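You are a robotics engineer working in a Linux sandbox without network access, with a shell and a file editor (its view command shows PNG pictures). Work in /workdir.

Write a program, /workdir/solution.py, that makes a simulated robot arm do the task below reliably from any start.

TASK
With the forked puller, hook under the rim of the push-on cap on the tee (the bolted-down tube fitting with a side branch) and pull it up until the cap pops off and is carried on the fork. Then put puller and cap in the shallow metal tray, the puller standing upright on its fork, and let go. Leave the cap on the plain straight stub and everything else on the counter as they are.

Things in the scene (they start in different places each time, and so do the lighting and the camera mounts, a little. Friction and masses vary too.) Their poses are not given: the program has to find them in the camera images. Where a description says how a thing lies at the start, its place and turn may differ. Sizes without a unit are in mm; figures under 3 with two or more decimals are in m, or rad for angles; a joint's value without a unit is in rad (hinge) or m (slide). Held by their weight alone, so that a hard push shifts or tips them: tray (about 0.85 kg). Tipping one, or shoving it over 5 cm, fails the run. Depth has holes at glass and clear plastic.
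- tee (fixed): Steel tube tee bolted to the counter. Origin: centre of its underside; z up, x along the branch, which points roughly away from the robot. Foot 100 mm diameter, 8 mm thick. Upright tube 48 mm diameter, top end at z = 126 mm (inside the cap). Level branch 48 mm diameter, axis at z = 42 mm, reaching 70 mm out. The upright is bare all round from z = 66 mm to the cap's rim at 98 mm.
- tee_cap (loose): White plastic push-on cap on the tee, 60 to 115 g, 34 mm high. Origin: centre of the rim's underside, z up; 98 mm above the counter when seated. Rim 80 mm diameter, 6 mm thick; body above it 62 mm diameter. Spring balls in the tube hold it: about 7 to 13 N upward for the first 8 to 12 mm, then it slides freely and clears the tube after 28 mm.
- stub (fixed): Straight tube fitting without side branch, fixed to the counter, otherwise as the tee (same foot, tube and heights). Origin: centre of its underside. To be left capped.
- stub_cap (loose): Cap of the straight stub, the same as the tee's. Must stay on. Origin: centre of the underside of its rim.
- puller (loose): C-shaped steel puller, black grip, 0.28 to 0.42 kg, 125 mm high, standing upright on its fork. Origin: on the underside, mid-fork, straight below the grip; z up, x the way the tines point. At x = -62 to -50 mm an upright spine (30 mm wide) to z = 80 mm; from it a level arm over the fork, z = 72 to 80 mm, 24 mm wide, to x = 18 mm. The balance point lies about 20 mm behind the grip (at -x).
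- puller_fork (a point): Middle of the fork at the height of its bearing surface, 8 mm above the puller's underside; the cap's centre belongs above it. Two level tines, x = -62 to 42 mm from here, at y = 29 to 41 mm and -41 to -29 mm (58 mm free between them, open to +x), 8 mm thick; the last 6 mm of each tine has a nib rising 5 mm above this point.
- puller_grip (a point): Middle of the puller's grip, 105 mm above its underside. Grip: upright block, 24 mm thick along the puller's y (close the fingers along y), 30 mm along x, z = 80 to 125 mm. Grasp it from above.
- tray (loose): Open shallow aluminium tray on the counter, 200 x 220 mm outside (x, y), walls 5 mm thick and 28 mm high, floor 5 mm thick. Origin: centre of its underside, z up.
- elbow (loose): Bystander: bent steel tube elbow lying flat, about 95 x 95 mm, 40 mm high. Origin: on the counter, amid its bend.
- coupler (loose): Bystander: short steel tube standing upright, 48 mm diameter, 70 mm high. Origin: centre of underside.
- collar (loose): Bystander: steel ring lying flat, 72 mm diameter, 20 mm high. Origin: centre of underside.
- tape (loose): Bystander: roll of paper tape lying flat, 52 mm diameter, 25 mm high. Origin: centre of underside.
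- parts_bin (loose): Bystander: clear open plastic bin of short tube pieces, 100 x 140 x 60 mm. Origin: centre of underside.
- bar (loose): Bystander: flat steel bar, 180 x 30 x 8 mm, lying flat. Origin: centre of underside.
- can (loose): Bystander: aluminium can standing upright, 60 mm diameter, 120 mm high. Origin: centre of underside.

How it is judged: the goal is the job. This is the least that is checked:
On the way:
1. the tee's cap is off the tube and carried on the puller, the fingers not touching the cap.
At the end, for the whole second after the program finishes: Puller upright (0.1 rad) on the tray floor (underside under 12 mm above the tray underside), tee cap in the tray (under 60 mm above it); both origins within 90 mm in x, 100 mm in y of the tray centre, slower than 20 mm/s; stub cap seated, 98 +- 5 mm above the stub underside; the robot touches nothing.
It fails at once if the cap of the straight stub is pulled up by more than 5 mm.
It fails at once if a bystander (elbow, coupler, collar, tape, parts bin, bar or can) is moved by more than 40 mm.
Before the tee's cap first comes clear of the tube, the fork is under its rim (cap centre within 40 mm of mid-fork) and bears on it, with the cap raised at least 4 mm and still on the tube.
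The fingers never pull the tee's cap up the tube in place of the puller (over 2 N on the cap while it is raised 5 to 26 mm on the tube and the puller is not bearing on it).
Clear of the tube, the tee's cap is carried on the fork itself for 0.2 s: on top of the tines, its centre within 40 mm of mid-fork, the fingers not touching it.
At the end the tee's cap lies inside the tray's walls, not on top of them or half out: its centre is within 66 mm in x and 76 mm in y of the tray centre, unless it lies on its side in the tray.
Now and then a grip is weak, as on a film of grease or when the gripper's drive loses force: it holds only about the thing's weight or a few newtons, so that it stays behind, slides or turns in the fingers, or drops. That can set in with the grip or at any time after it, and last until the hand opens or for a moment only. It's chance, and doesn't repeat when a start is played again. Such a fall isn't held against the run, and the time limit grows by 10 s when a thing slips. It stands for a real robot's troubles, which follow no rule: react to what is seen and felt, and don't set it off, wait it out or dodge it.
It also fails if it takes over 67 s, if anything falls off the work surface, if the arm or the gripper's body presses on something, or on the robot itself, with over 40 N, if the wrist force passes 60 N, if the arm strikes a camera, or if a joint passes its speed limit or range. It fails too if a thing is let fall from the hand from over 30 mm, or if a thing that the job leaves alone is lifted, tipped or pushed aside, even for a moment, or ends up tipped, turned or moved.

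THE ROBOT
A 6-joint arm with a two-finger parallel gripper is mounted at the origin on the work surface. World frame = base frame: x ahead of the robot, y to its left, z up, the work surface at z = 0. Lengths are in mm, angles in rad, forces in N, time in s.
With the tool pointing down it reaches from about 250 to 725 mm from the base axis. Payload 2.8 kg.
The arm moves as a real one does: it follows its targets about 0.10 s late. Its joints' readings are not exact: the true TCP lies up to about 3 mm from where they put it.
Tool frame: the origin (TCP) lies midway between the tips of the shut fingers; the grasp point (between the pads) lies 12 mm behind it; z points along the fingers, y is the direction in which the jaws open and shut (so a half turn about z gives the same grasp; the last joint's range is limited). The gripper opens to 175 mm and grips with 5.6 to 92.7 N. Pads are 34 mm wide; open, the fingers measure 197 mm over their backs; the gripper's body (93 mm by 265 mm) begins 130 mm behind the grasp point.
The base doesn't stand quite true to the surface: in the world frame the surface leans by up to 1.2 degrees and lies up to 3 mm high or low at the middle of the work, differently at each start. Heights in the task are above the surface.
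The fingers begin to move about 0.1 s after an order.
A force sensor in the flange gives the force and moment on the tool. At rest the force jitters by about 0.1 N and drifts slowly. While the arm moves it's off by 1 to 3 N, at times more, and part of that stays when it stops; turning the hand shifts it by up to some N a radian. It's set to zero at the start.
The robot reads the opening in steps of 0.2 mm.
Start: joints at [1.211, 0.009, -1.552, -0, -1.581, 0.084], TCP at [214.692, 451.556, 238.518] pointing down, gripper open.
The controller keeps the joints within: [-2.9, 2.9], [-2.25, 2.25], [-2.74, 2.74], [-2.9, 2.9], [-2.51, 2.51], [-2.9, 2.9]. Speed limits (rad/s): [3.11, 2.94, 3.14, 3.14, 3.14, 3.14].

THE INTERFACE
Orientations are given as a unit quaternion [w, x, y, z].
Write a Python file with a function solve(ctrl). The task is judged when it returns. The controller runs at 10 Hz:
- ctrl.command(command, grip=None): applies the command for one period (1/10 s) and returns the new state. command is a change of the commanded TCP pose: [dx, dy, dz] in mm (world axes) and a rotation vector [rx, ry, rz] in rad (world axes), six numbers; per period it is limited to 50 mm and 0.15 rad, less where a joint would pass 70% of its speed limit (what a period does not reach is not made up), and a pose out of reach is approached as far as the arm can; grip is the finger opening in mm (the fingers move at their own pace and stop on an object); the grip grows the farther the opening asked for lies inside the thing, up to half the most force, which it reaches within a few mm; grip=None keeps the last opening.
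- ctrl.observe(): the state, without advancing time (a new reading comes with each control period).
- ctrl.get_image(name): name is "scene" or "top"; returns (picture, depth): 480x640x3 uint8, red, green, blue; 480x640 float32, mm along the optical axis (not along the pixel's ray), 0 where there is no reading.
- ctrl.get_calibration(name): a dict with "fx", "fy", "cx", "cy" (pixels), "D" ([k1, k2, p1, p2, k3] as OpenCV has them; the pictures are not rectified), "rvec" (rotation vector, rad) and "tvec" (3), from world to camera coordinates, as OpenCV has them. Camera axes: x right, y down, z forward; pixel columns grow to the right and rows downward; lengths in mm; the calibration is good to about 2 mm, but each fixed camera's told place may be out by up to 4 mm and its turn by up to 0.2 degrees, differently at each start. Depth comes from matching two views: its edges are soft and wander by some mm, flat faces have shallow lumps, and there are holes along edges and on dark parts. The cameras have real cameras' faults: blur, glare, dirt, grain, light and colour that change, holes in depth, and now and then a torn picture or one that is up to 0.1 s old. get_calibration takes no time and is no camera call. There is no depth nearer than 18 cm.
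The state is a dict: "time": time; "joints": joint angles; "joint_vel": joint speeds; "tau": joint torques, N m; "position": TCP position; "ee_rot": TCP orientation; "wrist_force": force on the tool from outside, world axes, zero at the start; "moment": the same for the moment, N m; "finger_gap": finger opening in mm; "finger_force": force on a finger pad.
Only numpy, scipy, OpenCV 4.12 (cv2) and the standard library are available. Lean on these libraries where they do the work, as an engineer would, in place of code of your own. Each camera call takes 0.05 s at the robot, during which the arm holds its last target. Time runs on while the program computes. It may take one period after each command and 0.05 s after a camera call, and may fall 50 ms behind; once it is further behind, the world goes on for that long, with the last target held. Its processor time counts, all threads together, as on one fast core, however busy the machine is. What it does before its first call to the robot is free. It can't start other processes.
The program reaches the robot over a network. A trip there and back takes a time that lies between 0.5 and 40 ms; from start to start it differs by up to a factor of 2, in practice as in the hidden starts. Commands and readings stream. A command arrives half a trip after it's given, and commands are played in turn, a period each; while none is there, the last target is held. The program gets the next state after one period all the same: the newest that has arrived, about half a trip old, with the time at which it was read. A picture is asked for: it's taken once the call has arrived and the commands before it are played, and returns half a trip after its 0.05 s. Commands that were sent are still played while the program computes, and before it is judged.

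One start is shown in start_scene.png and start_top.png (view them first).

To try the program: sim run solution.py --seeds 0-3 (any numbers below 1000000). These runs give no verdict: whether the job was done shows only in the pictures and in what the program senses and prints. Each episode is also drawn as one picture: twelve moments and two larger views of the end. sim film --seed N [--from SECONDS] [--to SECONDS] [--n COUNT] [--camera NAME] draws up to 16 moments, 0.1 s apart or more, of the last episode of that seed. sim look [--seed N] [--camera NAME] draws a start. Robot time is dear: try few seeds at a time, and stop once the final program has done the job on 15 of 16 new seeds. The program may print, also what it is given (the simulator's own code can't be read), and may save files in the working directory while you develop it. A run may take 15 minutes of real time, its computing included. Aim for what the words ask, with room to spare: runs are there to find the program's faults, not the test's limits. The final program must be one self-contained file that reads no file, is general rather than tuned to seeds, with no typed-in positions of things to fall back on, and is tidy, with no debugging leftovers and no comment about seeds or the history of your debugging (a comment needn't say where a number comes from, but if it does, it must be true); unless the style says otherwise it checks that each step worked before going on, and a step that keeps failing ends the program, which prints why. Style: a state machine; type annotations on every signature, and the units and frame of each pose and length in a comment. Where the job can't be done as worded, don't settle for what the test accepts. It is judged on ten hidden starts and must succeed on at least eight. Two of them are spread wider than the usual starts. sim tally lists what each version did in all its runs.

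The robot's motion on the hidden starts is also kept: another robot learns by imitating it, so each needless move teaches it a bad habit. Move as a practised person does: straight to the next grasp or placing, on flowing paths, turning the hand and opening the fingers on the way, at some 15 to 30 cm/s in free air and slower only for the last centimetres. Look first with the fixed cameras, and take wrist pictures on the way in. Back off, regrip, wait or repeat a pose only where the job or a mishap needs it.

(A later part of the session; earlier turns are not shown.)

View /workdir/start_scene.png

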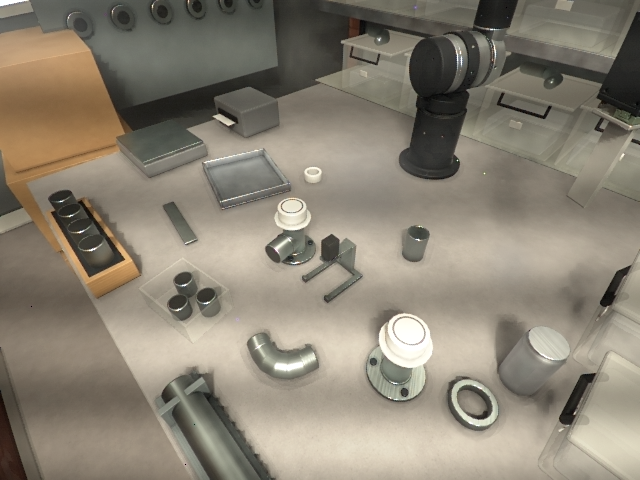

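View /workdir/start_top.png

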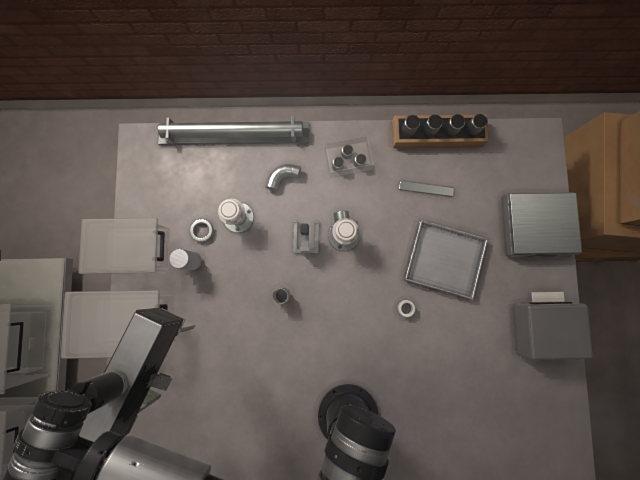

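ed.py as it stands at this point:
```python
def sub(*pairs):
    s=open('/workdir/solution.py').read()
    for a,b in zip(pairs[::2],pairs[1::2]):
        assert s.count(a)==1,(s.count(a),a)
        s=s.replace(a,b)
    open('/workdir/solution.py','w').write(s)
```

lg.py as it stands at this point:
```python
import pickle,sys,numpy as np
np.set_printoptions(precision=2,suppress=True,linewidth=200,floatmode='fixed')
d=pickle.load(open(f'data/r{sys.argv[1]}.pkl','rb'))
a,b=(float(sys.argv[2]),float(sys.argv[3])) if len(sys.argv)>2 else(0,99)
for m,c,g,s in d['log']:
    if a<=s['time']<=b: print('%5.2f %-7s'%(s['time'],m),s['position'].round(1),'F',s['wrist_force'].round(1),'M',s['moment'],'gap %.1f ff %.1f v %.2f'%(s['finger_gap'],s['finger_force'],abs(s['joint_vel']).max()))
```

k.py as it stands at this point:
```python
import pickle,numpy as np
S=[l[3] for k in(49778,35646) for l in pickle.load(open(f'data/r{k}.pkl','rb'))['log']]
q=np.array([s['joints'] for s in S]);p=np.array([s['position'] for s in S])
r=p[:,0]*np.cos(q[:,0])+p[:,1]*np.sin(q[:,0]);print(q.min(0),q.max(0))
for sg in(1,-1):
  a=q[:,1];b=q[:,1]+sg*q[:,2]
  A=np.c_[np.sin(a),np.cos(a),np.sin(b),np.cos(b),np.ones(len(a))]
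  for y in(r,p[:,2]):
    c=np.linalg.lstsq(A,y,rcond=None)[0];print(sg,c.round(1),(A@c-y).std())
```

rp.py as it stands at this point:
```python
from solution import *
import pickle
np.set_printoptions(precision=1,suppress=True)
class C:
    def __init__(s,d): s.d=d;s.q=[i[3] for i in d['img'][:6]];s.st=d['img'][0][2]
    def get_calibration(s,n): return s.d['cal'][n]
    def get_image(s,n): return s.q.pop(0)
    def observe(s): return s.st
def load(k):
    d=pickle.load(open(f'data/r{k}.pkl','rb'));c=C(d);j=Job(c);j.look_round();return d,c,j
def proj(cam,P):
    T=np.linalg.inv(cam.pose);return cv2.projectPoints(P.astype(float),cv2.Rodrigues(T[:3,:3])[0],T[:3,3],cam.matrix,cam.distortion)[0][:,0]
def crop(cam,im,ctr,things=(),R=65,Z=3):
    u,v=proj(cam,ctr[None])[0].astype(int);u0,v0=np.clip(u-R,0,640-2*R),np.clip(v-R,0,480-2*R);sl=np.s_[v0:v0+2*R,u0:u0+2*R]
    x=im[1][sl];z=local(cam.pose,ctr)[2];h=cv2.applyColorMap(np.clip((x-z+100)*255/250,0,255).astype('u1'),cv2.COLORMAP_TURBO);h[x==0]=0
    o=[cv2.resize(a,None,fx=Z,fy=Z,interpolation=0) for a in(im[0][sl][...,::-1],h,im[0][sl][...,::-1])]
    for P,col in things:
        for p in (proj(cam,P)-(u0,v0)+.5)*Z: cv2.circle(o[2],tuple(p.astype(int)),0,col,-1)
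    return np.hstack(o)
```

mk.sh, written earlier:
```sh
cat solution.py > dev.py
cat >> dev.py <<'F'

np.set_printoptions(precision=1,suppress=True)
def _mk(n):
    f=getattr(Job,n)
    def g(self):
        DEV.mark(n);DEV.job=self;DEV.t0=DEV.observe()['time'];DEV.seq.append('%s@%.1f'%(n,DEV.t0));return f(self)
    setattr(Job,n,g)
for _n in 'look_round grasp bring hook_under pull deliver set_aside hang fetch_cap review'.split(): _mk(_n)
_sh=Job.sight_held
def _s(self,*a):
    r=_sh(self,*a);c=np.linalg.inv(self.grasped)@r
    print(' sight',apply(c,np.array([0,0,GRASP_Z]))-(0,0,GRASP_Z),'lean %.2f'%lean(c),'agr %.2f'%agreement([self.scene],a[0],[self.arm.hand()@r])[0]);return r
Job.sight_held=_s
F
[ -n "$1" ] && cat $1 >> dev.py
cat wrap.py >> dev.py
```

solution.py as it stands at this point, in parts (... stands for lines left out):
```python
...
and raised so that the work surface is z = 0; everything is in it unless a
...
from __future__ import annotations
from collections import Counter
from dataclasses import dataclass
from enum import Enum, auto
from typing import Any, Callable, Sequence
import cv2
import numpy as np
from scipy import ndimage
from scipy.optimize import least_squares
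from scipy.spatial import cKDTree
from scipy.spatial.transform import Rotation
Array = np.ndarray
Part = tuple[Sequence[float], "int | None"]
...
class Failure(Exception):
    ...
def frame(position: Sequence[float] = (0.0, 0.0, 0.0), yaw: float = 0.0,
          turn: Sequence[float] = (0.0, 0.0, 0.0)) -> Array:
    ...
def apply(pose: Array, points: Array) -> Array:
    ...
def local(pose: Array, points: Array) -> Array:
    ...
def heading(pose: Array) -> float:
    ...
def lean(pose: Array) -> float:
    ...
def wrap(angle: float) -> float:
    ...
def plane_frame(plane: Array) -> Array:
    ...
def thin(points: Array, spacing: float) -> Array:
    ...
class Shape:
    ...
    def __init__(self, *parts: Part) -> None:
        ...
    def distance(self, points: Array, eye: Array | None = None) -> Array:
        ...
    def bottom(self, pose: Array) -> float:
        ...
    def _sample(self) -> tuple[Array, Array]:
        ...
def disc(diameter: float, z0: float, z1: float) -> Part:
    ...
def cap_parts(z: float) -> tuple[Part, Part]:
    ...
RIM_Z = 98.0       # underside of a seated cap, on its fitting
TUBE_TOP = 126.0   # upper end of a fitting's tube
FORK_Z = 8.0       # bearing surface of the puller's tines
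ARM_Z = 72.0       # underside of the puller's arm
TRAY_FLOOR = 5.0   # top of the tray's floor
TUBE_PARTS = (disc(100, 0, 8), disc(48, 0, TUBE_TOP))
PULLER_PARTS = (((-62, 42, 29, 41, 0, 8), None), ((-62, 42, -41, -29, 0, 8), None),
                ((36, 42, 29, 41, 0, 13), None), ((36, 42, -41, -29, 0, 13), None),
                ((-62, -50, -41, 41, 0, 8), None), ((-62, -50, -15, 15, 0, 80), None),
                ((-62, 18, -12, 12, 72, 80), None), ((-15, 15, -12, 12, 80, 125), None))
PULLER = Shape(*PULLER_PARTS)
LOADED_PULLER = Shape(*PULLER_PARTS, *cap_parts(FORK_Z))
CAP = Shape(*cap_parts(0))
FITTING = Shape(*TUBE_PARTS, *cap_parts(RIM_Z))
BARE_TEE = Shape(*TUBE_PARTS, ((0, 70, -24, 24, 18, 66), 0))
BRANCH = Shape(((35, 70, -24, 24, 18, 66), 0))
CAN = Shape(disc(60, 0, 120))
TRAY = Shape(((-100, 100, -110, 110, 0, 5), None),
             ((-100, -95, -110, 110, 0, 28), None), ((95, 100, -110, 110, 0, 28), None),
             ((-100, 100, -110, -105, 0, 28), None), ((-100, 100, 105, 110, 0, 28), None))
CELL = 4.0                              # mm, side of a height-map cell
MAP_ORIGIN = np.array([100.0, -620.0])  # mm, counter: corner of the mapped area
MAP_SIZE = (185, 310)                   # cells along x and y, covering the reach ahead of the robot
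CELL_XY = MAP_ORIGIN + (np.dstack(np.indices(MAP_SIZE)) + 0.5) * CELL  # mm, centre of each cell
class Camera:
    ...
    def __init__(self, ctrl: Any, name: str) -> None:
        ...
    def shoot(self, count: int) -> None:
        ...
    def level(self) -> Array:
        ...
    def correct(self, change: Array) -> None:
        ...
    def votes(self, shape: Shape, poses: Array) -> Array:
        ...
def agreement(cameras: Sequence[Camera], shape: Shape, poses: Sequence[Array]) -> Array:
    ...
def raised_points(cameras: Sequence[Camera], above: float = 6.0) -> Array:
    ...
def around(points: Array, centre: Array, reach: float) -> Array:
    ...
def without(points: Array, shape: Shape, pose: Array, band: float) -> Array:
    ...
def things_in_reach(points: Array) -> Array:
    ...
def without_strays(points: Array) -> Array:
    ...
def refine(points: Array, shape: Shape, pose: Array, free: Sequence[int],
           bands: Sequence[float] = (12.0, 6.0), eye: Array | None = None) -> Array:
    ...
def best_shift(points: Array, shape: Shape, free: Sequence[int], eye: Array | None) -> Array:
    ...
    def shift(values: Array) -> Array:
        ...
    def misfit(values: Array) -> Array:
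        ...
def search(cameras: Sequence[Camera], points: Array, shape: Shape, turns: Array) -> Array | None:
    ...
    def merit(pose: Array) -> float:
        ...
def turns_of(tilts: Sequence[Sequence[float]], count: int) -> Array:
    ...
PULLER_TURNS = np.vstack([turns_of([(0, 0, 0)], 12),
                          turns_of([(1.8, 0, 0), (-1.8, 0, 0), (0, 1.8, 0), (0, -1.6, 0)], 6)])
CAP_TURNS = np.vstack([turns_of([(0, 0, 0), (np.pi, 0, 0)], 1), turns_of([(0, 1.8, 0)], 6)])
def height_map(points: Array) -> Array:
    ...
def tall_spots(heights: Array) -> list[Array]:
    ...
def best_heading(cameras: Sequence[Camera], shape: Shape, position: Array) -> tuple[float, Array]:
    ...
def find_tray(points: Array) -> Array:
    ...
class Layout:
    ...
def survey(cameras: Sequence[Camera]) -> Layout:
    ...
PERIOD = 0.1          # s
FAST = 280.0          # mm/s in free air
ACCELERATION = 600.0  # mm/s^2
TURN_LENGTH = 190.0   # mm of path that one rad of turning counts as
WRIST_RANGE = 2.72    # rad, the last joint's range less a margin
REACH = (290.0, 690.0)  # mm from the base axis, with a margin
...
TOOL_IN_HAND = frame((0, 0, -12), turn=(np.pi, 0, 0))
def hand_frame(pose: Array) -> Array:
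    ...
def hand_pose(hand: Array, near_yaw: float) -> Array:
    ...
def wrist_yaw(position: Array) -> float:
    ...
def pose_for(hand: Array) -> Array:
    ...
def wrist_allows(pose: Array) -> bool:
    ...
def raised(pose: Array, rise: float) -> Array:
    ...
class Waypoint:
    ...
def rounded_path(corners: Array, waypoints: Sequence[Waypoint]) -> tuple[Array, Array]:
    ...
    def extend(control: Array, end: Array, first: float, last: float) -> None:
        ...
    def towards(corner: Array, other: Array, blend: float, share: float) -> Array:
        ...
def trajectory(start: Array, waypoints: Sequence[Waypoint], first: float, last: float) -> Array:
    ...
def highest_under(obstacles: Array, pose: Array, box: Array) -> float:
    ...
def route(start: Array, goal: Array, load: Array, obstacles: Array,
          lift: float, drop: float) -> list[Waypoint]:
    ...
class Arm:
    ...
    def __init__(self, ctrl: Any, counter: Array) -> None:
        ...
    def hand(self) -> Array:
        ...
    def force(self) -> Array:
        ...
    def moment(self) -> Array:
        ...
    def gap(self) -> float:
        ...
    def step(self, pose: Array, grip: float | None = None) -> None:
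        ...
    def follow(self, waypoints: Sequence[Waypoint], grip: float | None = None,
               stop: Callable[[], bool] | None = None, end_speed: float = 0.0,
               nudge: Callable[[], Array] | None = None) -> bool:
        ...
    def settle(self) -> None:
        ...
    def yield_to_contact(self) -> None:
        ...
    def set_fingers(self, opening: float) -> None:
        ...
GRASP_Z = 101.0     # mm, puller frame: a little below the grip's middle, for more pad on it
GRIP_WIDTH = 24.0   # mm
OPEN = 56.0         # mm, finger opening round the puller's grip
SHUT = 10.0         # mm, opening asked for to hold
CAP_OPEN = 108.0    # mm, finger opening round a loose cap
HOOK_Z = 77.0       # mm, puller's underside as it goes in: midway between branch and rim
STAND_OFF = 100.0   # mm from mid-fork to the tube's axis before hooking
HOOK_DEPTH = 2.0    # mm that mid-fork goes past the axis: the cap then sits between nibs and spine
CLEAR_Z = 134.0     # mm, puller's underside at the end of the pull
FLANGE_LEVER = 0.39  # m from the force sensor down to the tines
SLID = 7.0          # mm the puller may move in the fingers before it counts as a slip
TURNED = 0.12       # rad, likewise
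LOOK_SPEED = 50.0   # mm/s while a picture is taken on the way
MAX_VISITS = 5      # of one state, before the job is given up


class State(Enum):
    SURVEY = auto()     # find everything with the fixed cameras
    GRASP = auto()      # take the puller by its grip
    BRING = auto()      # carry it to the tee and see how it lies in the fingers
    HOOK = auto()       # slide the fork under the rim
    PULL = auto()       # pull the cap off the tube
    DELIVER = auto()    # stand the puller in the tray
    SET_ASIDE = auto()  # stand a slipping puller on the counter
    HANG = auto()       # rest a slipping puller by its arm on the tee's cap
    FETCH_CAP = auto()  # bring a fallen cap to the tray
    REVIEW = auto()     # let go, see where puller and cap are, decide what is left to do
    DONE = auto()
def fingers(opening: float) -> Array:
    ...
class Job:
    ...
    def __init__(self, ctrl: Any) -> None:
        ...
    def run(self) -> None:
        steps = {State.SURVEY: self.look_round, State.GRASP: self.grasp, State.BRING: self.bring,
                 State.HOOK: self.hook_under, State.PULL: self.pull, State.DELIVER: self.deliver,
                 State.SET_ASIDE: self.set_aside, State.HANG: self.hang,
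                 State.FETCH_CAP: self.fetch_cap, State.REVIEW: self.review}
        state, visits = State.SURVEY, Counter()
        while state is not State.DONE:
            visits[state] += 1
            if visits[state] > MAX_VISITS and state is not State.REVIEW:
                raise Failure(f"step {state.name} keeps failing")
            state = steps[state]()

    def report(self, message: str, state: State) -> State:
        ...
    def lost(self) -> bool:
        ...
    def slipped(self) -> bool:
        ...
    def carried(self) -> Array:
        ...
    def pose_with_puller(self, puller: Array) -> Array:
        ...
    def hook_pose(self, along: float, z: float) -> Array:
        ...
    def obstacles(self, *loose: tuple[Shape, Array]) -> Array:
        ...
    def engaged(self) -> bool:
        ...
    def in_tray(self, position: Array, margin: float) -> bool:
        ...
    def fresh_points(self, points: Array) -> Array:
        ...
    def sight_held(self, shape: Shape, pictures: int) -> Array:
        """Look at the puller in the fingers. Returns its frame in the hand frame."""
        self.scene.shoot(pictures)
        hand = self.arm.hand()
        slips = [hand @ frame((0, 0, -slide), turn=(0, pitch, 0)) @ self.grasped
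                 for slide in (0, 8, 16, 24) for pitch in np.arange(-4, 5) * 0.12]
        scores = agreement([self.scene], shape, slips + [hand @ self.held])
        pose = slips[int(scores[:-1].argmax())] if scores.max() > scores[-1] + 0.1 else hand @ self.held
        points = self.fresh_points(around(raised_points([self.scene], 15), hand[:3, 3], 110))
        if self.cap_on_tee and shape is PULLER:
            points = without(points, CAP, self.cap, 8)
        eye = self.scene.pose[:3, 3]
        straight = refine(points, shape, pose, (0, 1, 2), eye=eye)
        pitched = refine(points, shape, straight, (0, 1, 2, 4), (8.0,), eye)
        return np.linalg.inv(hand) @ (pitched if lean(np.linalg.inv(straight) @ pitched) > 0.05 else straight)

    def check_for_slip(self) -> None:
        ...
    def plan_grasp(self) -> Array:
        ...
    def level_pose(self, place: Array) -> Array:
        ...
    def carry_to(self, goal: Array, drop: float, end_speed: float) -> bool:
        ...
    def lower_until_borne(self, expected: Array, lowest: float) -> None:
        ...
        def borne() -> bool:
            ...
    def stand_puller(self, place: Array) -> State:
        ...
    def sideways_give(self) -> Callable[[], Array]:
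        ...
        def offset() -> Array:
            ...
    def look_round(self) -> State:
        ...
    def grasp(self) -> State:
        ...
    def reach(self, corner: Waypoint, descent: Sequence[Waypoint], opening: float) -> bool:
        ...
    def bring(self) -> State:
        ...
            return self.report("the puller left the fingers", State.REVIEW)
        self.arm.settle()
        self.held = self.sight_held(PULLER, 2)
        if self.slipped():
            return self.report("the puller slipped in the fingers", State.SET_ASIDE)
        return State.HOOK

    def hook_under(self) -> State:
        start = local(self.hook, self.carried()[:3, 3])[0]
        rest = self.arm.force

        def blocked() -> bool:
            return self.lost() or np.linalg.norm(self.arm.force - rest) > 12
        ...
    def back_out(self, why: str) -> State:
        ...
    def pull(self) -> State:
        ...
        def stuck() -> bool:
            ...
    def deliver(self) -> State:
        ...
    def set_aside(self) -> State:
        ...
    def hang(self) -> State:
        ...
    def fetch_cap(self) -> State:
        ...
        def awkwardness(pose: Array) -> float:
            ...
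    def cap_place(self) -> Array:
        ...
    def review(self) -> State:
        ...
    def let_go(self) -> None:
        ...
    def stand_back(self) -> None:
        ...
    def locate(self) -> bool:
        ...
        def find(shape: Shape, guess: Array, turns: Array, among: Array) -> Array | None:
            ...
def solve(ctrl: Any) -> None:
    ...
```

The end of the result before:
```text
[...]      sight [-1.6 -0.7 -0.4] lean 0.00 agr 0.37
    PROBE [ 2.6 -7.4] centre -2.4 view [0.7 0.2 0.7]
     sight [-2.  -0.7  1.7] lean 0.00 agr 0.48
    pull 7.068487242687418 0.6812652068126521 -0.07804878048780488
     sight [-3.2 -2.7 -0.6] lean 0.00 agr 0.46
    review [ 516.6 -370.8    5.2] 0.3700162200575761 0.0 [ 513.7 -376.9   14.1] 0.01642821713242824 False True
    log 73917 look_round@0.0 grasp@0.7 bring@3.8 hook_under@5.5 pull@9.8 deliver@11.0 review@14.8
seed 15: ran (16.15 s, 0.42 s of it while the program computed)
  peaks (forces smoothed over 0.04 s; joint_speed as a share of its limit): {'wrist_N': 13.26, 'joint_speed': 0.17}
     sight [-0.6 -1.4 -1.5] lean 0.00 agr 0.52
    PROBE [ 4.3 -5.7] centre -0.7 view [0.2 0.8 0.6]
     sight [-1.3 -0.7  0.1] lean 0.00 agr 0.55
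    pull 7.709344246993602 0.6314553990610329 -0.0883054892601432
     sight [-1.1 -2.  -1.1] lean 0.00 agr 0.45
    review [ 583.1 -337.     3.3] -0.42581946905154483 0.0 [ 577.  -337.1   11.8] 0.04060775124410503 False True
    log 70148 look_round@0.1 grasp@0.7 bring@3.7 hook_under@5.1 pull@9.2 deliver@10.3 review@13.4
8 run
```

```bash
cd /workdir; python3 - <<'E'
from ed import sub
sub('''        return np.linalg.inv(hand) @ (pitched if lean(np.linalg.inv(straight) @ pitched) > 0.05 else straight)
''','''        pose = pitched if lean(np.linalg.inv(straight) @ pitched) > 0.05 else straight
        back = eye - pose[:3, 3]
        return np.linalg.inv(hand) @ frame(BLUR_DEPTH * back / np.linalg.norm(back)) @ pose
''',"LOOK_SPEED = 50.0 ","BLUR_DEPTH = 1.8    # mm too far off that the puller's thin parts read, blurred into the background\nLOOK_SPEED = 50.0 ")
import pickle,glob,numpy as np
for f in sorted(glob.glob('/workdir/data/r*.pkl')):
    L=[s for m,c,g,s in pickle.load(open(f,'rb'))['log'] if m in('bring','hook_under','pull','deliver')]
    if L: print(f[-10:],min(s['finger_force'] for s in L),min(s['finger_gap'] for s in L),max(s['finger_gap'] for s in L))
E
cat > fault.py <<'E'
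PLAN={47121:('bring',1.0,40,.4),60550:('pull',0,23.9,99),101053:('deliver',1.0,40,.4),77159:('bring',0,23.9,99),62828:('deliver',.5,23.9,99),78152:('hook_under',.9,40,.4),73917:('pull',.9,40,.4),70148:('deliver',.35,40,.4)}
F={'g':None,'on':None,'done':False}
def FAULT(s,g):
    if g is not None: F['g']=g
    ph,t,val,dur=PLAN[int(abs(s.cal['top']['tvec'][0])*1000)];now=s.observe()['time']
    if F['done']: return F['g']
    if F['on'] is None and s.m==ph and now-s.t0>=t: F['on']=now;print('FAULT',ph,now,val)
    if F['on'] is not None:
        if now-F['on']>dur or F['g']>30: F['done']=True;return F['g']
        return val
    return g
E
sh mk.sh fault.py; sim run dev.py --seeds 8-15 | grep -v -e printed
```

```text
101053.pkl 46.32257044315338 23.779999999999998 23.779999999999998
r35646.pkl 46.30998373031616 23.779999999999998 23.779999999999998
r36733.pkl 46.23449742794037 23.779999999999998 23.779999999999998
r44522.pkl 32.2566032409668 23.779999999999998 23.944
r47121.pkl 46.14848434925079 23.944 23.944
r49230.pkl 46.21143043041229 23.779999999999998 23.944
r49778.pkl 46.27892732620239 23.779999999999998 23.779999999999998
r59724.pkl 29.6870094537735 23.779999999999998 23.944
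r60312.pkl 46.31577014923096 23.779999999999998 23.779999999999998
r60550.pkl 46.228986382484436 23.779999999999998 23.779999999999998
r62828.pkl 46.33195102214813 23.944 23.944
r70148.pkl 46.33850812911987 23.779999999999998 23.779999999999998
r73917.pkl 46.324946880340576 23.779999999999998 23.779999999999998
r77159.pkl 46.2749308347702 23.779999999999998 23.779999999999998
r78152.pkl 46.26951992511749 23.779999999999998 23.779999999999998
r82492.pkl 46.33129298686981 23.779999999999998 23.779999999999998
seed 8: ran (9.27 s, 0.74 s of it while the program computed)
  peaks (forces smoothed over 0.04 s; joint_speed as a share of its limit): {'wrist_N': 5.44, 'joint_speed': 0.22}
    FAULT bring 5.2583 40
     sight [1.3 0.7 1.1] lean 0.00 agr -0.65
    6.3 s: the puller left the fingers; next REVIEW
    find 0.533437276225292
    find -0.452042068803776
    search 0.6453454709212557
    review [417.   79.8  41. ] 0.34970370041660526 1.818777145730243 [515.1  46.1  99.9] 0.059933496725524844 True False
    Giving up: the puller has fallen over and cannot be taken by its grip from above
    log 47121 look_round@0.0 grasp@0.8 bring@4.3 hook_under@6.2 review@6.3 grasp@8.0
seed 9: ran (25.11 s, 1.6 s of it while the program computed)
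  peaks (forces smoothed over 0.04 s; joint_speed as a share of its limit): {'wrist_N': 14.39, 'joint_speed': 0.41}
     sight [ 1.9 -0.9  0.5] lean 0.00 agr 0.31
    FAULT pull 7.225 23.9
     sight [ -3.    3.  -29.4] lean 0.10 agr 0.21
    pull 4.601187102272176 0.10776942355889724 0.5246753246753246
    8.5 s: the puller slid in the fingers, the cap is still on the tube; next HANG
    find 0.5835573622684792
    find -0.39880448544828345
    search None
    find 0.5653140277552451
    find -0.5147256210871647
    search 0.1543951192633752
    review [644.9 351.4  65.1] 0.2124061687070071 0.16738763428410822 [632.4 345.1 102.1] 0.1337574090487441 True False
     sight [-1.9  4.4  1.4] lean 0.00 agr 0.34
    pull 4.365703602626963 0.32816537467700263 -0.034482758620689655
     sight [-2.2  5.9  1.8] lean 0.00 agr 0.41
    find 0.7199410951423824
    find 0.5949615220879589
    review [ 569.6 -259.3    4.6] 0.22968700568157724 0.0 [ 567.7 -251.4   13.6] 0.012264068891585628 False True
    log 60550 look_round@0.1 grasp@0.9 bring@3.8 hook_under@5.8 pull@7.2 hang@8.5 review@8.7 grasp@13.2 hook_under@16.1 pull@16.8 deliver@18.0 review@22.3
seed 10: ran (12.95 s, 0.67 s of it while the program computed)
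  peaks (forces smoothed over 0.04 s; joint_speed as a share of its limit): {'wrist_N': 11.29, 'joint_speed': 0.4}
     sight [ 0.3 -0.1  0.4] lean 0.00 agr 0.50
     sight [-0.4  0.2  1.4] lean 0.00 agr 0.52
    pull 7.907255005848233 0.4786729857819905 -0.11111111111111112
    FAULT deliver 9.0833 40
    9.8 s: the puller fell on the way; next REVIEW
    find -0.4327622687871135
    search 0.3385718702849423
    find -0.3737232849214783
    search 0.4911257445869372
    review [ 588.  -240.9   43. ] -1.3929661211476736 1.379425333537128 [ 612.6 -295.6   42.9] 3.0473282832520523 False False
    Giving up: the puller has fallen over and cannot be taken by its grip from above
    log 101053 look_round@0.0 grasp@0.5 bring@3.5 hook_under@5.5 pull@6.9 deliver@8.1 review@9.8 grasp@11.7
seed 11: ran (21.46 s, 0.64 s of it while the program computed)
  peaks (forces smoothed over 0.04 s; joint_speed as a share of its limit): {'wrist_N': 14.34, 'joint_speed': 0.52}
    FAULT bring 3.1333 23.9
     sight [ 4.4 -2.5 -2. ] lean 0.24 agr 0.33
    6.0 s: the puller slipped in the fingers; next SET_ASIDE
     sight [ 4.6 -1.1 -0.8] lean 0.24 agr 0.41
    find 0.5687357062755521
    find 0.6059269721946496
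    review [433.1 -45.5   0.9] -0.5648579304807593 0.0 [516.2 -99.6  99.5] 0.05675991607085779 True False
     sight [ 1.  -2.2 -1.5] lean 0.00 agr 0.32
     sight [ 0.6 -1.1 -0.5] lean 0.00 agr 0.49
    pull 6.932277056233971 0.4146919431279621 -0.06413301662707839
     sight [ 0.6 -0.3 -0.6] lean 0.00 agr 0.48
    find 0.6449655033500958
    find 0.5594360169116189
    review [ 497.4 -307.4    4.4] -0.9959087420342534 0.0 [ 499.2 -307.1   13.2] 0.016991113962553234 False True
    log 77159 look_round@0.0 grasp@0.5 bring@3.1 set_aside@6.0 review@8.9 grasp@10.4 bring@11.8 hook_under@13.0 pull@14.4 deliver@15.6 review@18.6
seed 12: ran (15.67 s, 0.44 s of it while the program computed)
  peaks (forces smoothed over 0.04 s; joint_speed as a share of its limit): {'wrist_N': 10.18, 'joint_speed': 0.4}
     sight [ 2.3  1.7 -1.3] lean 0.06 agr 0.51
     sight [ 1.6  2.  -0.3] lean 0.06 agr 0.56
    pull 8.038740514664074 0.648854961832061 -0.1094147582697201
    FAULT deliver 9.4083 23.9
     sight [ 0.4  3.6 -1.4] lean 0.06 agr 0.50
    find 0.6456320432911257
    find 0.5113008785772856
    review [ 474.7 -205.     3.7] -0.8058907273316758 0.0 [ 473.4 -207.    12.4] 0.06118468730476493 False True
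    log 62828 look_round@0.0 grasp@0.6 bring@3.8 hook_under@6.4 pull@7.8 deliver@8.9 review@12.9
seed 13: ran (11.54 s, 0.82 s of it while the program computed)
  peaks (forces smoothed over 0.04 s; joint_speed as a share of its limit): {'wrist_N': 5.19, 'joint_speed': 0.39}
     sight [0.5 1.4 1.3] lean 0.00 agr 0.49
    FAULT hook_under 7.6917 40
    8.5 s: the puller slid out of the fingers; next REVIEW
    find 0.7697263195308335
    find -0.3527926713740197
    search 0.3530713638466509
    review [496.6 310.6  69.6] -0.2831810457148377 0.8656004807489679 [485.  313.7  99.7] 0.03792508878879625 True False
    Giving up: the puller has fallen over and cannot be taken by its grip from above
    log 78152 look_round@0.0 grasp@0.7 bring@3.9 hook_under@6.8 pull@8.2 review@8.5 grasp@10.2
seed 14: ran (18.29 s, 0.86 s of it while the program computed)
  peaks (forces smoothed over 0.04 s; joint_speed as a share of its limit): {'wrist_N': 11.0, 'joint_speed': 0.44}
     sight [-2.8 -0.  -2.3] lean 0.12 agr 0.43
    5.5 s: the puller slipped in the fingers; next SET_ASIDE
     sight [-1.7 -1.2 -2.4] lean 0.12 agr 0.40
    find 0.598942042729025
    find 0.3447081679652724
    search 0.3563815405229807
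    review [446.3 142.8   0.2] 0.3258807867108602 0.0 [553.8 198.   99.2] 0.036350462328667885 True False
     sight [-0.  -0.2  0.6] lean 0.00 agr 0.38
    FAULT pull 14.25 40
     sight [ -0.1   0.5 -21.9] lean 0.00 agr 0.16
    pull 6.448056218148439 0.5365853658536585 0.15724815724815724
    14.5 s: the puller slid in the fingers, the cap is still on the tube; next HANG
    find 0.645869526289442
    find -0.5696356899331527
    search 0.318205858574013
    review [443.3 119.6  99.4] -2.4282158301425927 2.3707047175744433 [554.1 197.2 109.9] 0.11344620347805583 True False
    Giving up: the puller has fallen over and cannot be taken by its grip from above
    log 73917 look_round@0.0 grasp@0.6 bring@3.6 set_aside@5.5 review@8.2 grasp@9.8 bring@10.8 hook_under@11.9 pull@13.3 hang@14.5 review@15.1 grasp@17.0
seed 15: ran (14.37 s, 0.88 s of it while the program computed)
  peaks (forces smoothed over 0.04 s; joint_speed as a share of its limit): {'wrist_N': 10.04, 'joint_speed': 0.2}
     sight [1.  0.8 0.2] lean 0.00 agr 0.44
     sight [-0.6  0.6  1. ] lean 0.00 agr 0.54
    pull 6.528157004988465 0.4431279620853081 -0.11848341232227488
    FAULT deliver 7.9417 40
    8.7 s: the puller fell on the way; next REVIEW
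    find -0.44967773382249904
    search None
    find -0.4573100925898327
    search 0.6478547035320797
    find -0.3446803097308345
    search 0.535456997180143
    review [ 557.8 -166.6   40.4] -1.1804080532367964 1.8148062505999778 [ 542.1 -185.7   38.5] 1.9063221614699362 False True
    Giving up: the puller has fallen over and cannot be taken by its grip from above
    log 70148 look_round@0.0 grasp@0.5 bring@3.5 hook_under@4.9 pull@6.4 deliver@7.5 review@8.7 grasp@13.1
seed 8 drawn, picture: /workdir/pics/film_38_8.png
seed 9 drawn, picture: /workdir/pics/film_38_9.png
seed 10 drawn, picture: /workdir/pics/film_38_10.png
seed 11 drawn, picture: /workdir/pics/film_38_11.png
seed 12 drawn, picture: /workdir/pics/film_38_12.png
seed 13 drawn, picture: /workdir/pics/film_38_13.png
seed 14 drawn, picture: /workdir/pics/film_38_14.png
seed 15 drawn, picture: /workdir/pics/film_38_15.png
8 run
```

```bash
cd /workdir; cat > t6.py <<'E'
import cv2,numpy as np,sys
ims=[cv2.imread(f'pics/film_{sys.argv[1]}_{s}.png')[675:,600:] for s in sys.argv[2:]]
ims=[cv2.resize(i[80:380,100:500],None,fx=1.5,fy=1.5) for i in ims]
while len(ims)%3: ims.append(ims[0]*0)
cv2.imwrite('d.png',np.vstack([np.hstack(ims[i:i+3]) for i in range(0,len(ims),3)]))
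E
python3 t6.py 38 8 10 13 14 15 9; python3 lg.py 47121 5 7;python3 lg.py 60550 7 9; python3 lg.py 44522 | awk '$(NF-2)<45 && $(NF-2)>1';python3 lg.py 59724 | awk '$(NF-2)<45 && $(NF-2)>1'
```

View /workdir/d.png

```text
 5.06 bring   [442.40 -73.50 204.60] F [-2.60  6.00 -2.00] M [-0.14 -0.14 -0.08] gap 23.8 ff 46.2 v 0.31
 5.16 bring   [440.10 -64.20 216.30] F [-1.30  5.40 -2.40] M [-0.18 -0.15 -0.08] gap 23.8 ff 46.2 v 0.28
 5.26 bring   [437.00 -49.10 222.90] F [-2.60  6.20 -3.30] M [-0.12 -0.11 -0.07] gap 23.8 ff 46.2 v 0.40
 5.36 bring   [433.50 -29.70 225.50] F [-3.30  4.90 -3.50] M [ 0.03 -0.11 -0.06] gap 23.8 ff 46.2 v 0.47
 5.46 bring   [428.80 -10.00 225.40] F [-2.60  6.20  0.60] M [ 0.11  0.01 -0.06] gap 36.2 ff 0.0 v 0.43
 5.56 bring   [423.70   5.40 221.10] F [-3.80  6.00  1.20] M [ 0.13  0.07 -0.07] gap 39.5 ff 0.0 v 0.31
 5.66 bring   [421.80  15.40 210.00] F [-3.30  4.70  1.00] M [ 0.10  0.00 -0.08] gap 40.0 ff 0.0 v 0.32
 5.76 bring   [419.80  20.40 194.00] F [-3.00  5.60 -0.60] M [ 0.13  0.05 -0.07] gap 40.0 ff 0.0 v 0.31
 5.86 bring   [419.00  21.50 181.00] F [-2.50  4.90 -0.60] M [ 0.04  0.02 -0.05] gap 40.0 ff 0.0 v 0.22
 5.96 bring   [419.00  21.70 172.90] F [-2.30  5.00 -0.60] M [ 0.01  0.01 -0.07] gap 24.4 ff 0.0 v 0.11
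 6.06 bring   [419.20  21.80 169.70] F [-2.80  4.30 -0.60] M [ 0.02 -0.01 -0.04] gap 11.8 ff 0.0 v 0.03
 6.27 hook_under [419.50  22.00 168.80] F [-3.10  4.70  0.90] M [ 0.01  0.01 -0.05] gap 10.0 ff 0.0 v 0.04
 6.37 review  [420.20  22.20 167.40] F [-2.30  5.40 -0.30] M [ 0.04 -0.02 -0.07] gap 10.0 ff 0.0 v 0.05
 6.47 review  [420.90  22.30 167.30] F [-2.50  5.20  0.40] M [ 0.02 -0.02 -0.05] gap 25.6 ff 0.0 v 0.01
 6.57 review  [421.20  22.30 167.70] F [-2.40  4.70  0.10] M [ 0.00 -0.01 -0.06] gap 48.7 ff 0.0 v 0.01
 6.67 review  [421.80  22.40 168.30] F [-2.90  4.60 -0.30] M [-0.00  0.02 -0.06] gap 55.1 ff 0.0 v 0.03
 6.77 review  [422.80  22.80 171.50] F [-2.50  5.30 -1.30] M [ 0.02 -0.03 -0.06] gap 55.9 ff 0.0 v 0.15
 6.87 review  [422.00  22.80 180.00] F [-2.70  4.50 -1.60] M [ 0.01 -0.01 -0.08] gap 55.9 ff 0.0 v 0.27
 6.97 review  [422.20  22.90 195.20] F [-3.10  5.00 -0.30] M [ 0.02  0.00 -0.06] gap 55.9 ff 0.0 v 0.35
 7.03 hook_under [620.60 344.40 163.20] F [-2.60 -2.80 -5.10] M [ 0.04 -0.13  0.07] gap 23.8 ff 46.3 v 0.33
 7.12 hook_under [626.80 346.20 163.10] F [-2.30 -3.00 -5.00] M [ 0.06 -0.15  0.07] gap 23.8 ff 46.3 v 0.34
 7.22 hook_under [632.50 347.80 162.60] F [-1.10 -2.10 -4.60] M [ 0.12 -0.30  0.06] gap 23.8 ff 46.3 v 0.23
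 7.33 pull    [634.60 348.00 162.30] F [-1.60 -2.20 -4.90] M [ 0.08 -0.22  0.05] gap 23.8 ff 46.3 v 0.08
 7.42 pull    [634.40 347.60 165.00] F [-3.20 -2.10 -4.80] M [0.08 0.05 0.07] gap 23.9 ff 3.6 v 0.09
 7.53 pull    [634.50 347.60 169.70] F [-2.70 -2.90 -6.00] M [-0.04  0.10  0.06] gap 23.9 ff 3.7 v 0.10
 7.62 pull    [634.60 347.70 174.90] F [-4.30 -2.50 -5.00] M [-0.12  0.46  0.04] gap 23.9 ff 3.7 v 0.11
 7.72 pull    [634.80 347.80 179.20] F [-2.70 -2.40 -6.80] M [0.01 0.20 0.04] gap 23.9 ff 3.7 v 0.10
 7.83 pull    [634.80 347.60 182.90] F [-2.80 -2.40 -9.20] M [0.07 0.23 0.05] gap 23.9 ff 3.9 v 0.11
 7.92 pull    [634.90 347.60 186.80] F [-3.10 -2.60 -9.00] M [0.04 0.27 0.06] gap 23.9 ff 3.9 v 0.11
 8.03 pull    [635.10 347.70 191.10] F [-3.60 -2.50 -8.40] M [0.09 0.25 0.05] gap 23.9 ff 3.7 v 0.12
 8.12 pull    [635.00 347.60 196.00] F [-3.40 -2.60 -9.00] M [0.08 0.22 0.06] gap 23.9 ff 3.9 v 0.18
 8.22 pull    [635.20 347.70 203.80] F [-1.90 -2.70 -8.00] M [-0.01  0.13  0.06] gap 23.9 ff 3.2 v 0.28
 8.32 pull    [635.80 348.10 214.00] F [-2.90 -2.90 -3.30] M [0.01 0.08 0.06] gap 23.9 ff 1.4 v 0.28
 8.58 hang    [635.80 348.10 220.40] F [-3.00 -2.40  2.30] M [-0.01  0.01  0.05] gap 23.9 ff 0.0 v 0.13
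 8.68 hang    [634.40 347.20 213.20] F [-3.90 -3.60 -5.40] M [-0.11  0.21  0.07] gap 23.9 ff 0.0 v 0.01
 8.78 review  [635.90 348.10 218.10] F [-1.90 -2.20  0.70] M [ 0.04 -0.03  0.06] gap 23.9 ff 0.0 v 0.12
 8.88 review  [636.60 348.50 220.90] F [-1.60 -1.70 -0.10] M [ 0.03 -0.05  0.06] gap 39.5 ff 0.0 v 0.01
 8.98 review  [636.30 348.30 220.90] F [-1.60 -2.40 -1.30] M [ 0.01 -0.03  0.07] gap 53.8 ff 0.0 v 0.00
12.28 deliver [ 457.60 -266.00  178.40] F [-0.90 -2.90 -1.70] M [-0.05  0.17 -0.03] gap 23.9 ff 32.3 v 0.35
 4.26 bring   [436.60 109.10  92.60] F [-2.80  2.00 -4.70] M [ 0.04  0.06 -0.02] gap 23.9 ff 29.7 v 0.17
```

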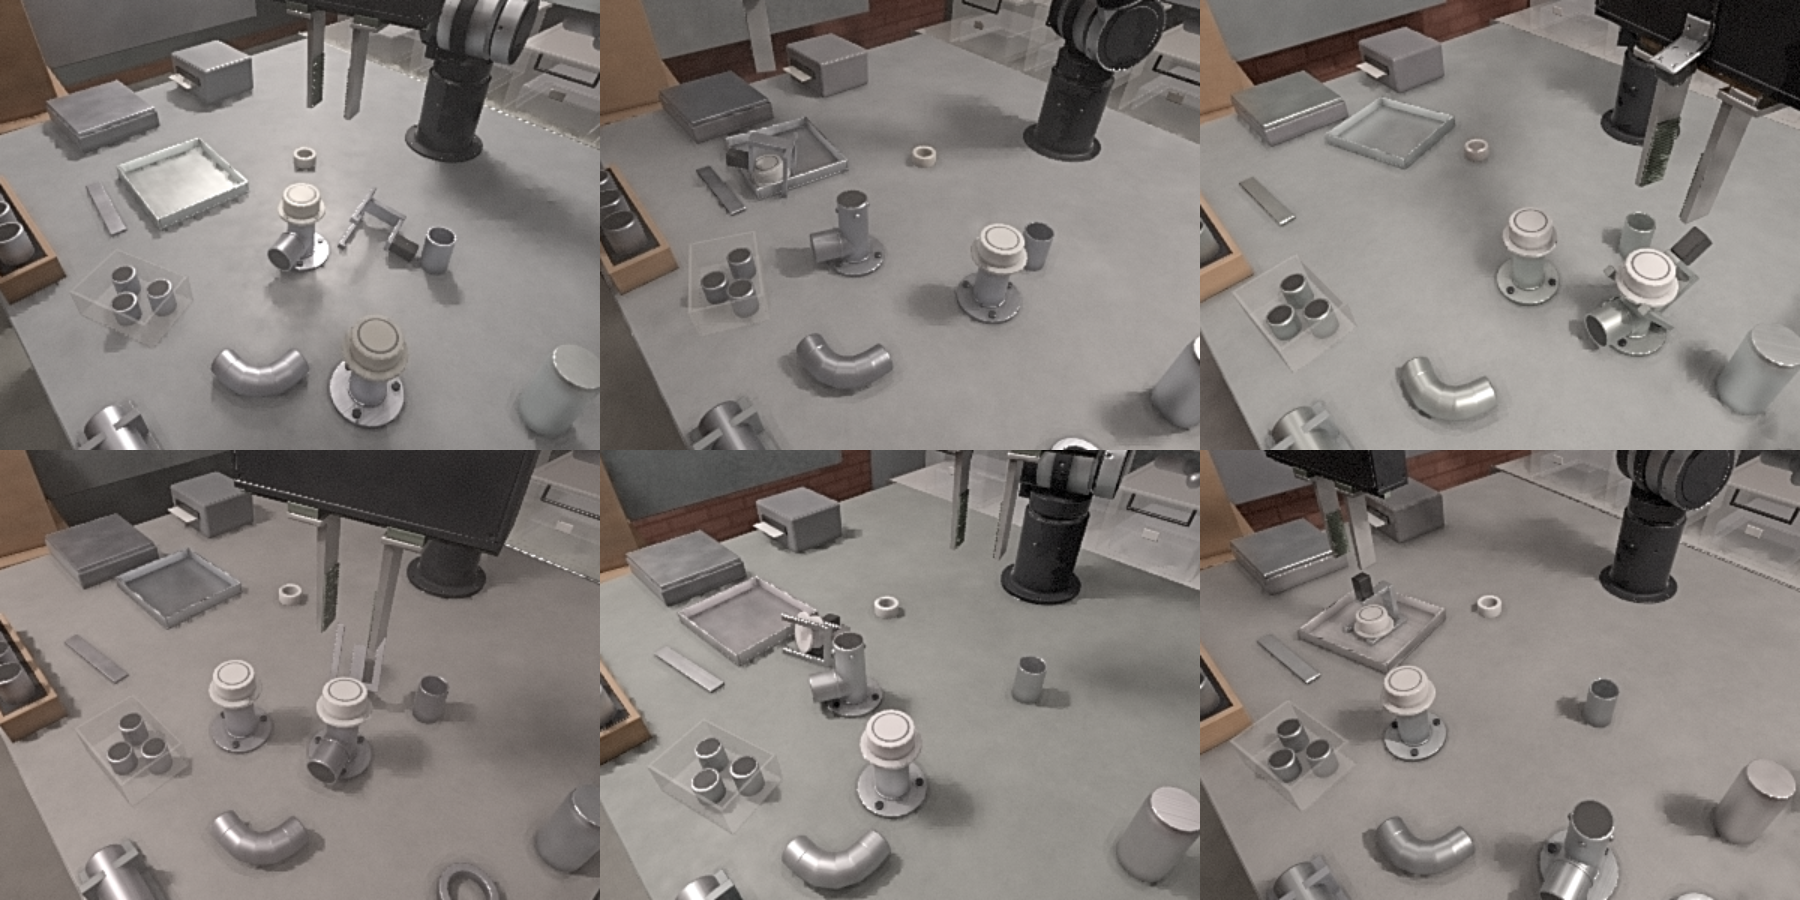

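```bash
cd /workdir; cat > k.py <<'E'
import pickle,numpy as np,glob
from scipy.spatial.transform import Rotation as R
S=[l[3] for k in glob.glob('data/r*.pkl') for l in pickle.load(open(k,'rb'))['log']]
q=np.array([s['joints'] for s in S]);p=np.array([s['position'] for s in S]);z=R.from_quat(np.roll([s['ee_rot'] for s in S],-1,1)).as_matrix()[:,:,2]
e=np.c_[np.cos(q[:,0]),np.sin(q[:,0])];n=np.c_[-e[:,1],e[:,0]]
a=q[:,1];b=q[:,1]-q[:,2];print(q.min(0),q.max(0))
for y,zz in(((p[:,:2]*e).sum(1),(z[:,:2]*e).sum(1)),(p[:,2],z[:,2]),((p[:,:2]*n).sum(1),(z[:,:2]*n).sum(1))):
    A=np.c_[np.sin(a),np.cos(a),np.sin(b),np.cos(b),zz,np.sin(q[:,3]),np.ones(len(a))]
    c=np.linalg.lstsq(A,y,rcond=None)[0];print(c.round(1),(A@c-y).std())
E
python3 k.py
cat > t7.py <<'E'
from rp import *
import glob
for f in sorted(glob.glob('data/r*.pkl')):
    k=f[6:-4]
    d,c,j=load(k);j.plan_grasp();done=set()
    for idx,(ph,n,st,im) in enumerate(d['img']):
        if n!='scene' or ph not in('bring','pull','deliver','set_aside') or ph in done: continue
        done.add(ph);shape=PULLER if ph in('bring','set_aside') else LOADED_PULLER
        j.arm.state=[l[3] for l in d['log'] if l[3]['time']<st['time']-.02][-1];hand=j.arm.hand()
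        if ph=='bring': half=np.pi*(abs(wrap(heading(hand)-heading(j.hook)))>1.6)
        g=frame((0,0,-101),half);c.q=[im];j.scene.shoot(1);eye=j.scene.pose[:3,3]
        P=j.fresh_points(around(raised_points([j.scene],15),hand[:3,3],110))
        if shape is PULLER:P=without(P,CAP,j.cap,8)
        slips=[hand@frame((0,0,-s),turn=(0,p,0))@g for s in(0,8,16,24) for p in np.arange(-4,5)*.12]
        sc=agreement([j.scene],shape,slips)
        A=refine(P,shape,hand@g,(0,1,2),eye=eye);B=refine(P,shape,slips[sc.argmax()],(0,1,2,4),eye=eye)
        fit=lambda T:(1/(1+(shape.distance(local(T,P),local(T,eye))/3)**2)).sum()
        o=[]
        for T in(A,B):
            e=np.linalg.inv(hand@g)@T;o.append('%s p%5.2f fit %4d agr %.2f'%(apply(e,np.array([0,0,101]))-(0,0,101),np.arctan2(e[0,2],e[2,2]),fit(T),agreement([j.scene],shape,[T])[0]))
        print(k,ph,len(P),*o,sep=' | ')
E
python3 t7.py
```

```text
[-0.59129744 -0.35120192 -2.03086331 -0.04274148 -1.81117611 -2.69417784] [ 1.21059852  0.776126   -0.56611041  0.03303407 -1.26008553  0.86839082]
[ 3.514e+02 -0.000e+00  4.945e+02  2.000e-01  4.063e+02 -4.400e+00
  8.000e-01] 0.05475046316041252
[ 0.000e+00  3.514e+02 -1.000e-01  4.953e+02  4.085e+02 -4.990e+01
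  2.907e+02] 0.005918065189454496
[  0.   -0.   -0.   -0.  414.6  -7.5 -41.7] 0.004548300707913991
101053 | bring | 839 | [ 0.4 -0.5 -0.4] p-0.00 fit  655 agr 0.55 | [ 1.3 -0.4 -1. ] p 0.02 fit  664 agr 0.50
101053 | pull | 1905 | [-0.8 -1.2 -0.5] p-0.00 fit 1619 agr 0.53 | [ 0.7 -1.3 -0.6] p 0.02 fit 1621 agr 0.55
36733 | bring | 952 | [ 1.9 -2.5 -1.4] p-0.00 fit  758 agr 0.56 | [ 0.9 -2.5 -1. ] p-0.02 fit  763 agr 0.54
36733 | pull | 2302 | [ 1.3 -3.  -0.4] p-0.00 fit 1864 agr 0.59 | [-0.6 -3.1 -0.5] p-0.02 fit 1895 agr 0.59
36733 | deliver | 1050 | [ 4.7 -0.1 -2.3] p 0.00 fit  720 agr 0.47 | [ 1.4 -0.2 -1.7] p-0.07 fit  753 agr 0.50
44522 | bring | 876 | [ 4.6 -2.6 -0.9] p 0.00 fit  717 agr 0.38 | [ 3.1 -2.9 -1.1] p-0.01 fit  730 agr 0.38
44522 | pull | 2721 | [ 1.6 -2.8 -0.9] p 0.00 fit 2353 agr 0.46 | [ 1.9 -2.8 -1. ] p 0.00 fit 2356 agr 0.46
44522 | deliver | 891 | [ 3.9 -3.1 -0.6] p-0.00 fit  636 agr 0.44 | [ 5.9 -5.1 -0.5] p 0.03 fit  645 agr 0.44
47121 | bring | 402 | [-0. -0. -0.] p-0.00 fit    2 agr -0.63 | [ 0. -0.  0.] p 0.48 fit    1 agr -0.60
49230 | bring | 1067 | [ 4.8 -2.3 -1. ] p-0.00 fit  860 agr 0.42 | [ 4.6 -2.2 -1. ] p-0.00 fit  861 agr 0.42
49230 | pull | 2872 | [11.8 -1.1  0. ] p 0.00 fit 2270 agr 0.48 | [10.3 -0.8  0.1] p-0.01 fit 2272 agr 0.51
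49230 | deliver | 783 | [4.9 4.2 1.4] p-0.00 fit  443 agr 0.33 | [ 3.7 -0.1  1.8] p-0.06 fit  474 agr 0.39
59724 | bring | 1957 | [ 2.7 -0.3 -3.1] p 0.00 fit 1580 agr 0.59 | [ 0.8 -0.1 -2.3] p-0.03 fit 1624 agr 0.63
59724 | pull | 3483 | [ 1.4 -0.4 -1.2] p-0.00 fit 2912 agr 0.52 | [-0.6 -0.3 -1.2] p-0.03 fit 2984 agr 0.54
59724 | deliver | 952 | [ 0. -0.  0.] p 0.00 fit  594 agr 0.43 | [ 1.3 -0.7 -0. ] p 0.01 fit  602 agr 0.43
60312 | bring | 927 | [ 0.8 -0.9 -1.3] p 0.00 fit  732 agr 0.50 | [ 1.  -0.8 -1.3] p 0.00 fit  731 agr 0.49
60312 | pull | 2007 | [-0.  -1.1 -0.5] p-0.00 fit 1697 agr 0.53 | [ 0.8 -0.8 -0.6] p 0.01 fit 1690 agr 0.52
60312 | deliver | 1227 | [-1.2 -1.5 -0.6] p-0.00 fit  972 agr 0.45 | [-0.6 -1.7 -0.7] p 0.01 fit  972 agr 0.46
60550 | bring | 768 | [ 0.2  0.1 -0.8] p-0.00 fit  643 agr 0.28 | [ 0.3  0.2 -0.8] p-0.00 fit  642 agr 0.28
60550 | pull | 2661 | [-8.8  2.5  0.1] p-0.00 fit  907 agr -0.17 | [  7.4  -1.  -28.2] p 0.05 fit 1479 agr 0.13
60550 | deliver | 1129 | [-4.3  2.4  0.4] p 0.00 fit  782 agr 0.47 | [-1.5  4.6  0.4] p 0.05 fit  792 agr 0.46
62828 | bring | 1377 | [ 6.6  1.2 -1.7] p 0.00 fit 1046 agr 0.45 | [ 2.3  1.  -2.1] p-0.05 fit 1153 agr 0.52
62828 | pull | 3396 | [ 6.   1.1 -1.3] p 0.00 fit 2715 agr 0.53 | [ 1.6  1.1 -1.7] p-0.06 fit 2956 agr 0.57
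62828 | deliver | 963 | [ 4.7  0.7 -3.8] p-0.00 fit  695 agr 0.49 | [ 7.1  0.5 -2.8] p 0.02 fit  665 agr 0.47
70148 | bring | 846 | [-0.1  0.1 -0.8] p-0.00 fit  647 agr 0.51 | [ 1.  -0.2 -1.4] p 0.01 fit  650 agr 0.49
70148 | pull | 1815 | [-0.8 -0.9 -0.3] p 0.00 fit 1545 agr 0.54 | [-0.9 -0.8 -0.4] p-0.00 fit 1546 agr 0.55
73917 | bring | 648 | [ 6.1 -0.2 -3.6] p-0.00 fit  433 agr 0.36 | [-1.3  0.1 -3.7] p-0.09 fit  521 agr 0.43
73917 | set_aside | 610 | [ 7.4 -1.4 -4.4] p-0.00 fit  394 agr 0.32 | [-0.3 -1.  -4.6] p-0.10 fit  455 agr 0.42
73917 | pull | 1992 | [-3.8  4.6  2.6] p 0.00 fit  580 agr -0.17 | [ -0.4   1.  -23.4] p 0.01 fit 1115 agr 0.15
77159 | bring | 650 | [12.  -3.3 -3.1] p-0.00 fit  266 agr -0.11 | [ 3.  -0.6 -1.7] p-0.30 fit  408 agr 0.31
77159 | set_aside | 624 | [15.1 -2.9 -2.1] p-0.00 fit  258 agr -0.11 | [ 5.9 -2.6 -2.5] p-0.22 fit  421 agr 0.38
77159 | pull | 1383 | [ 1.4 -2.4 -1.9] p-0.00 fit 1108 agr 0.49 | [ 1.6 -2.3 -2. ] p 0.01 fit 1110 agr 0.48
77159 | deliver | 957 | [ 2.6 -0.2 -1.3] p-0.00 fit  678 agr 0.50 | [ 3.1 -2.  -2.2] p 0.02 fit  705 agr 0.50
78152 | bring | 1146 | [-0.4  0.6  0.5] p-0.00 fit  925 agr 0.48 | [1.  1.4 0.3] p 0.02 fit  924 agr 0.44
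82492 | bring | 674 | [ 3.8  0.1 -1.2] p 0.00 fit  515 agr 0.45 | [ 4.2  0.2 -1.5] p 0.01 fit  515 agr 0.44
82492 | pull | 1470 | [ 2.6  0.6 -1.6] p-0.00 fit 1188 agr 0.55 | [ 2.6  0.6 -1.6] p 0.00 fit 1188 agr 0.56
82492 | deliver | 899 | [-0.2  0.  -1.7] p-0.00 fit  675 agr 0.39 | [ 1.8 -0.6 -1. ] p 0.03 fit  651 agr 0.38
```

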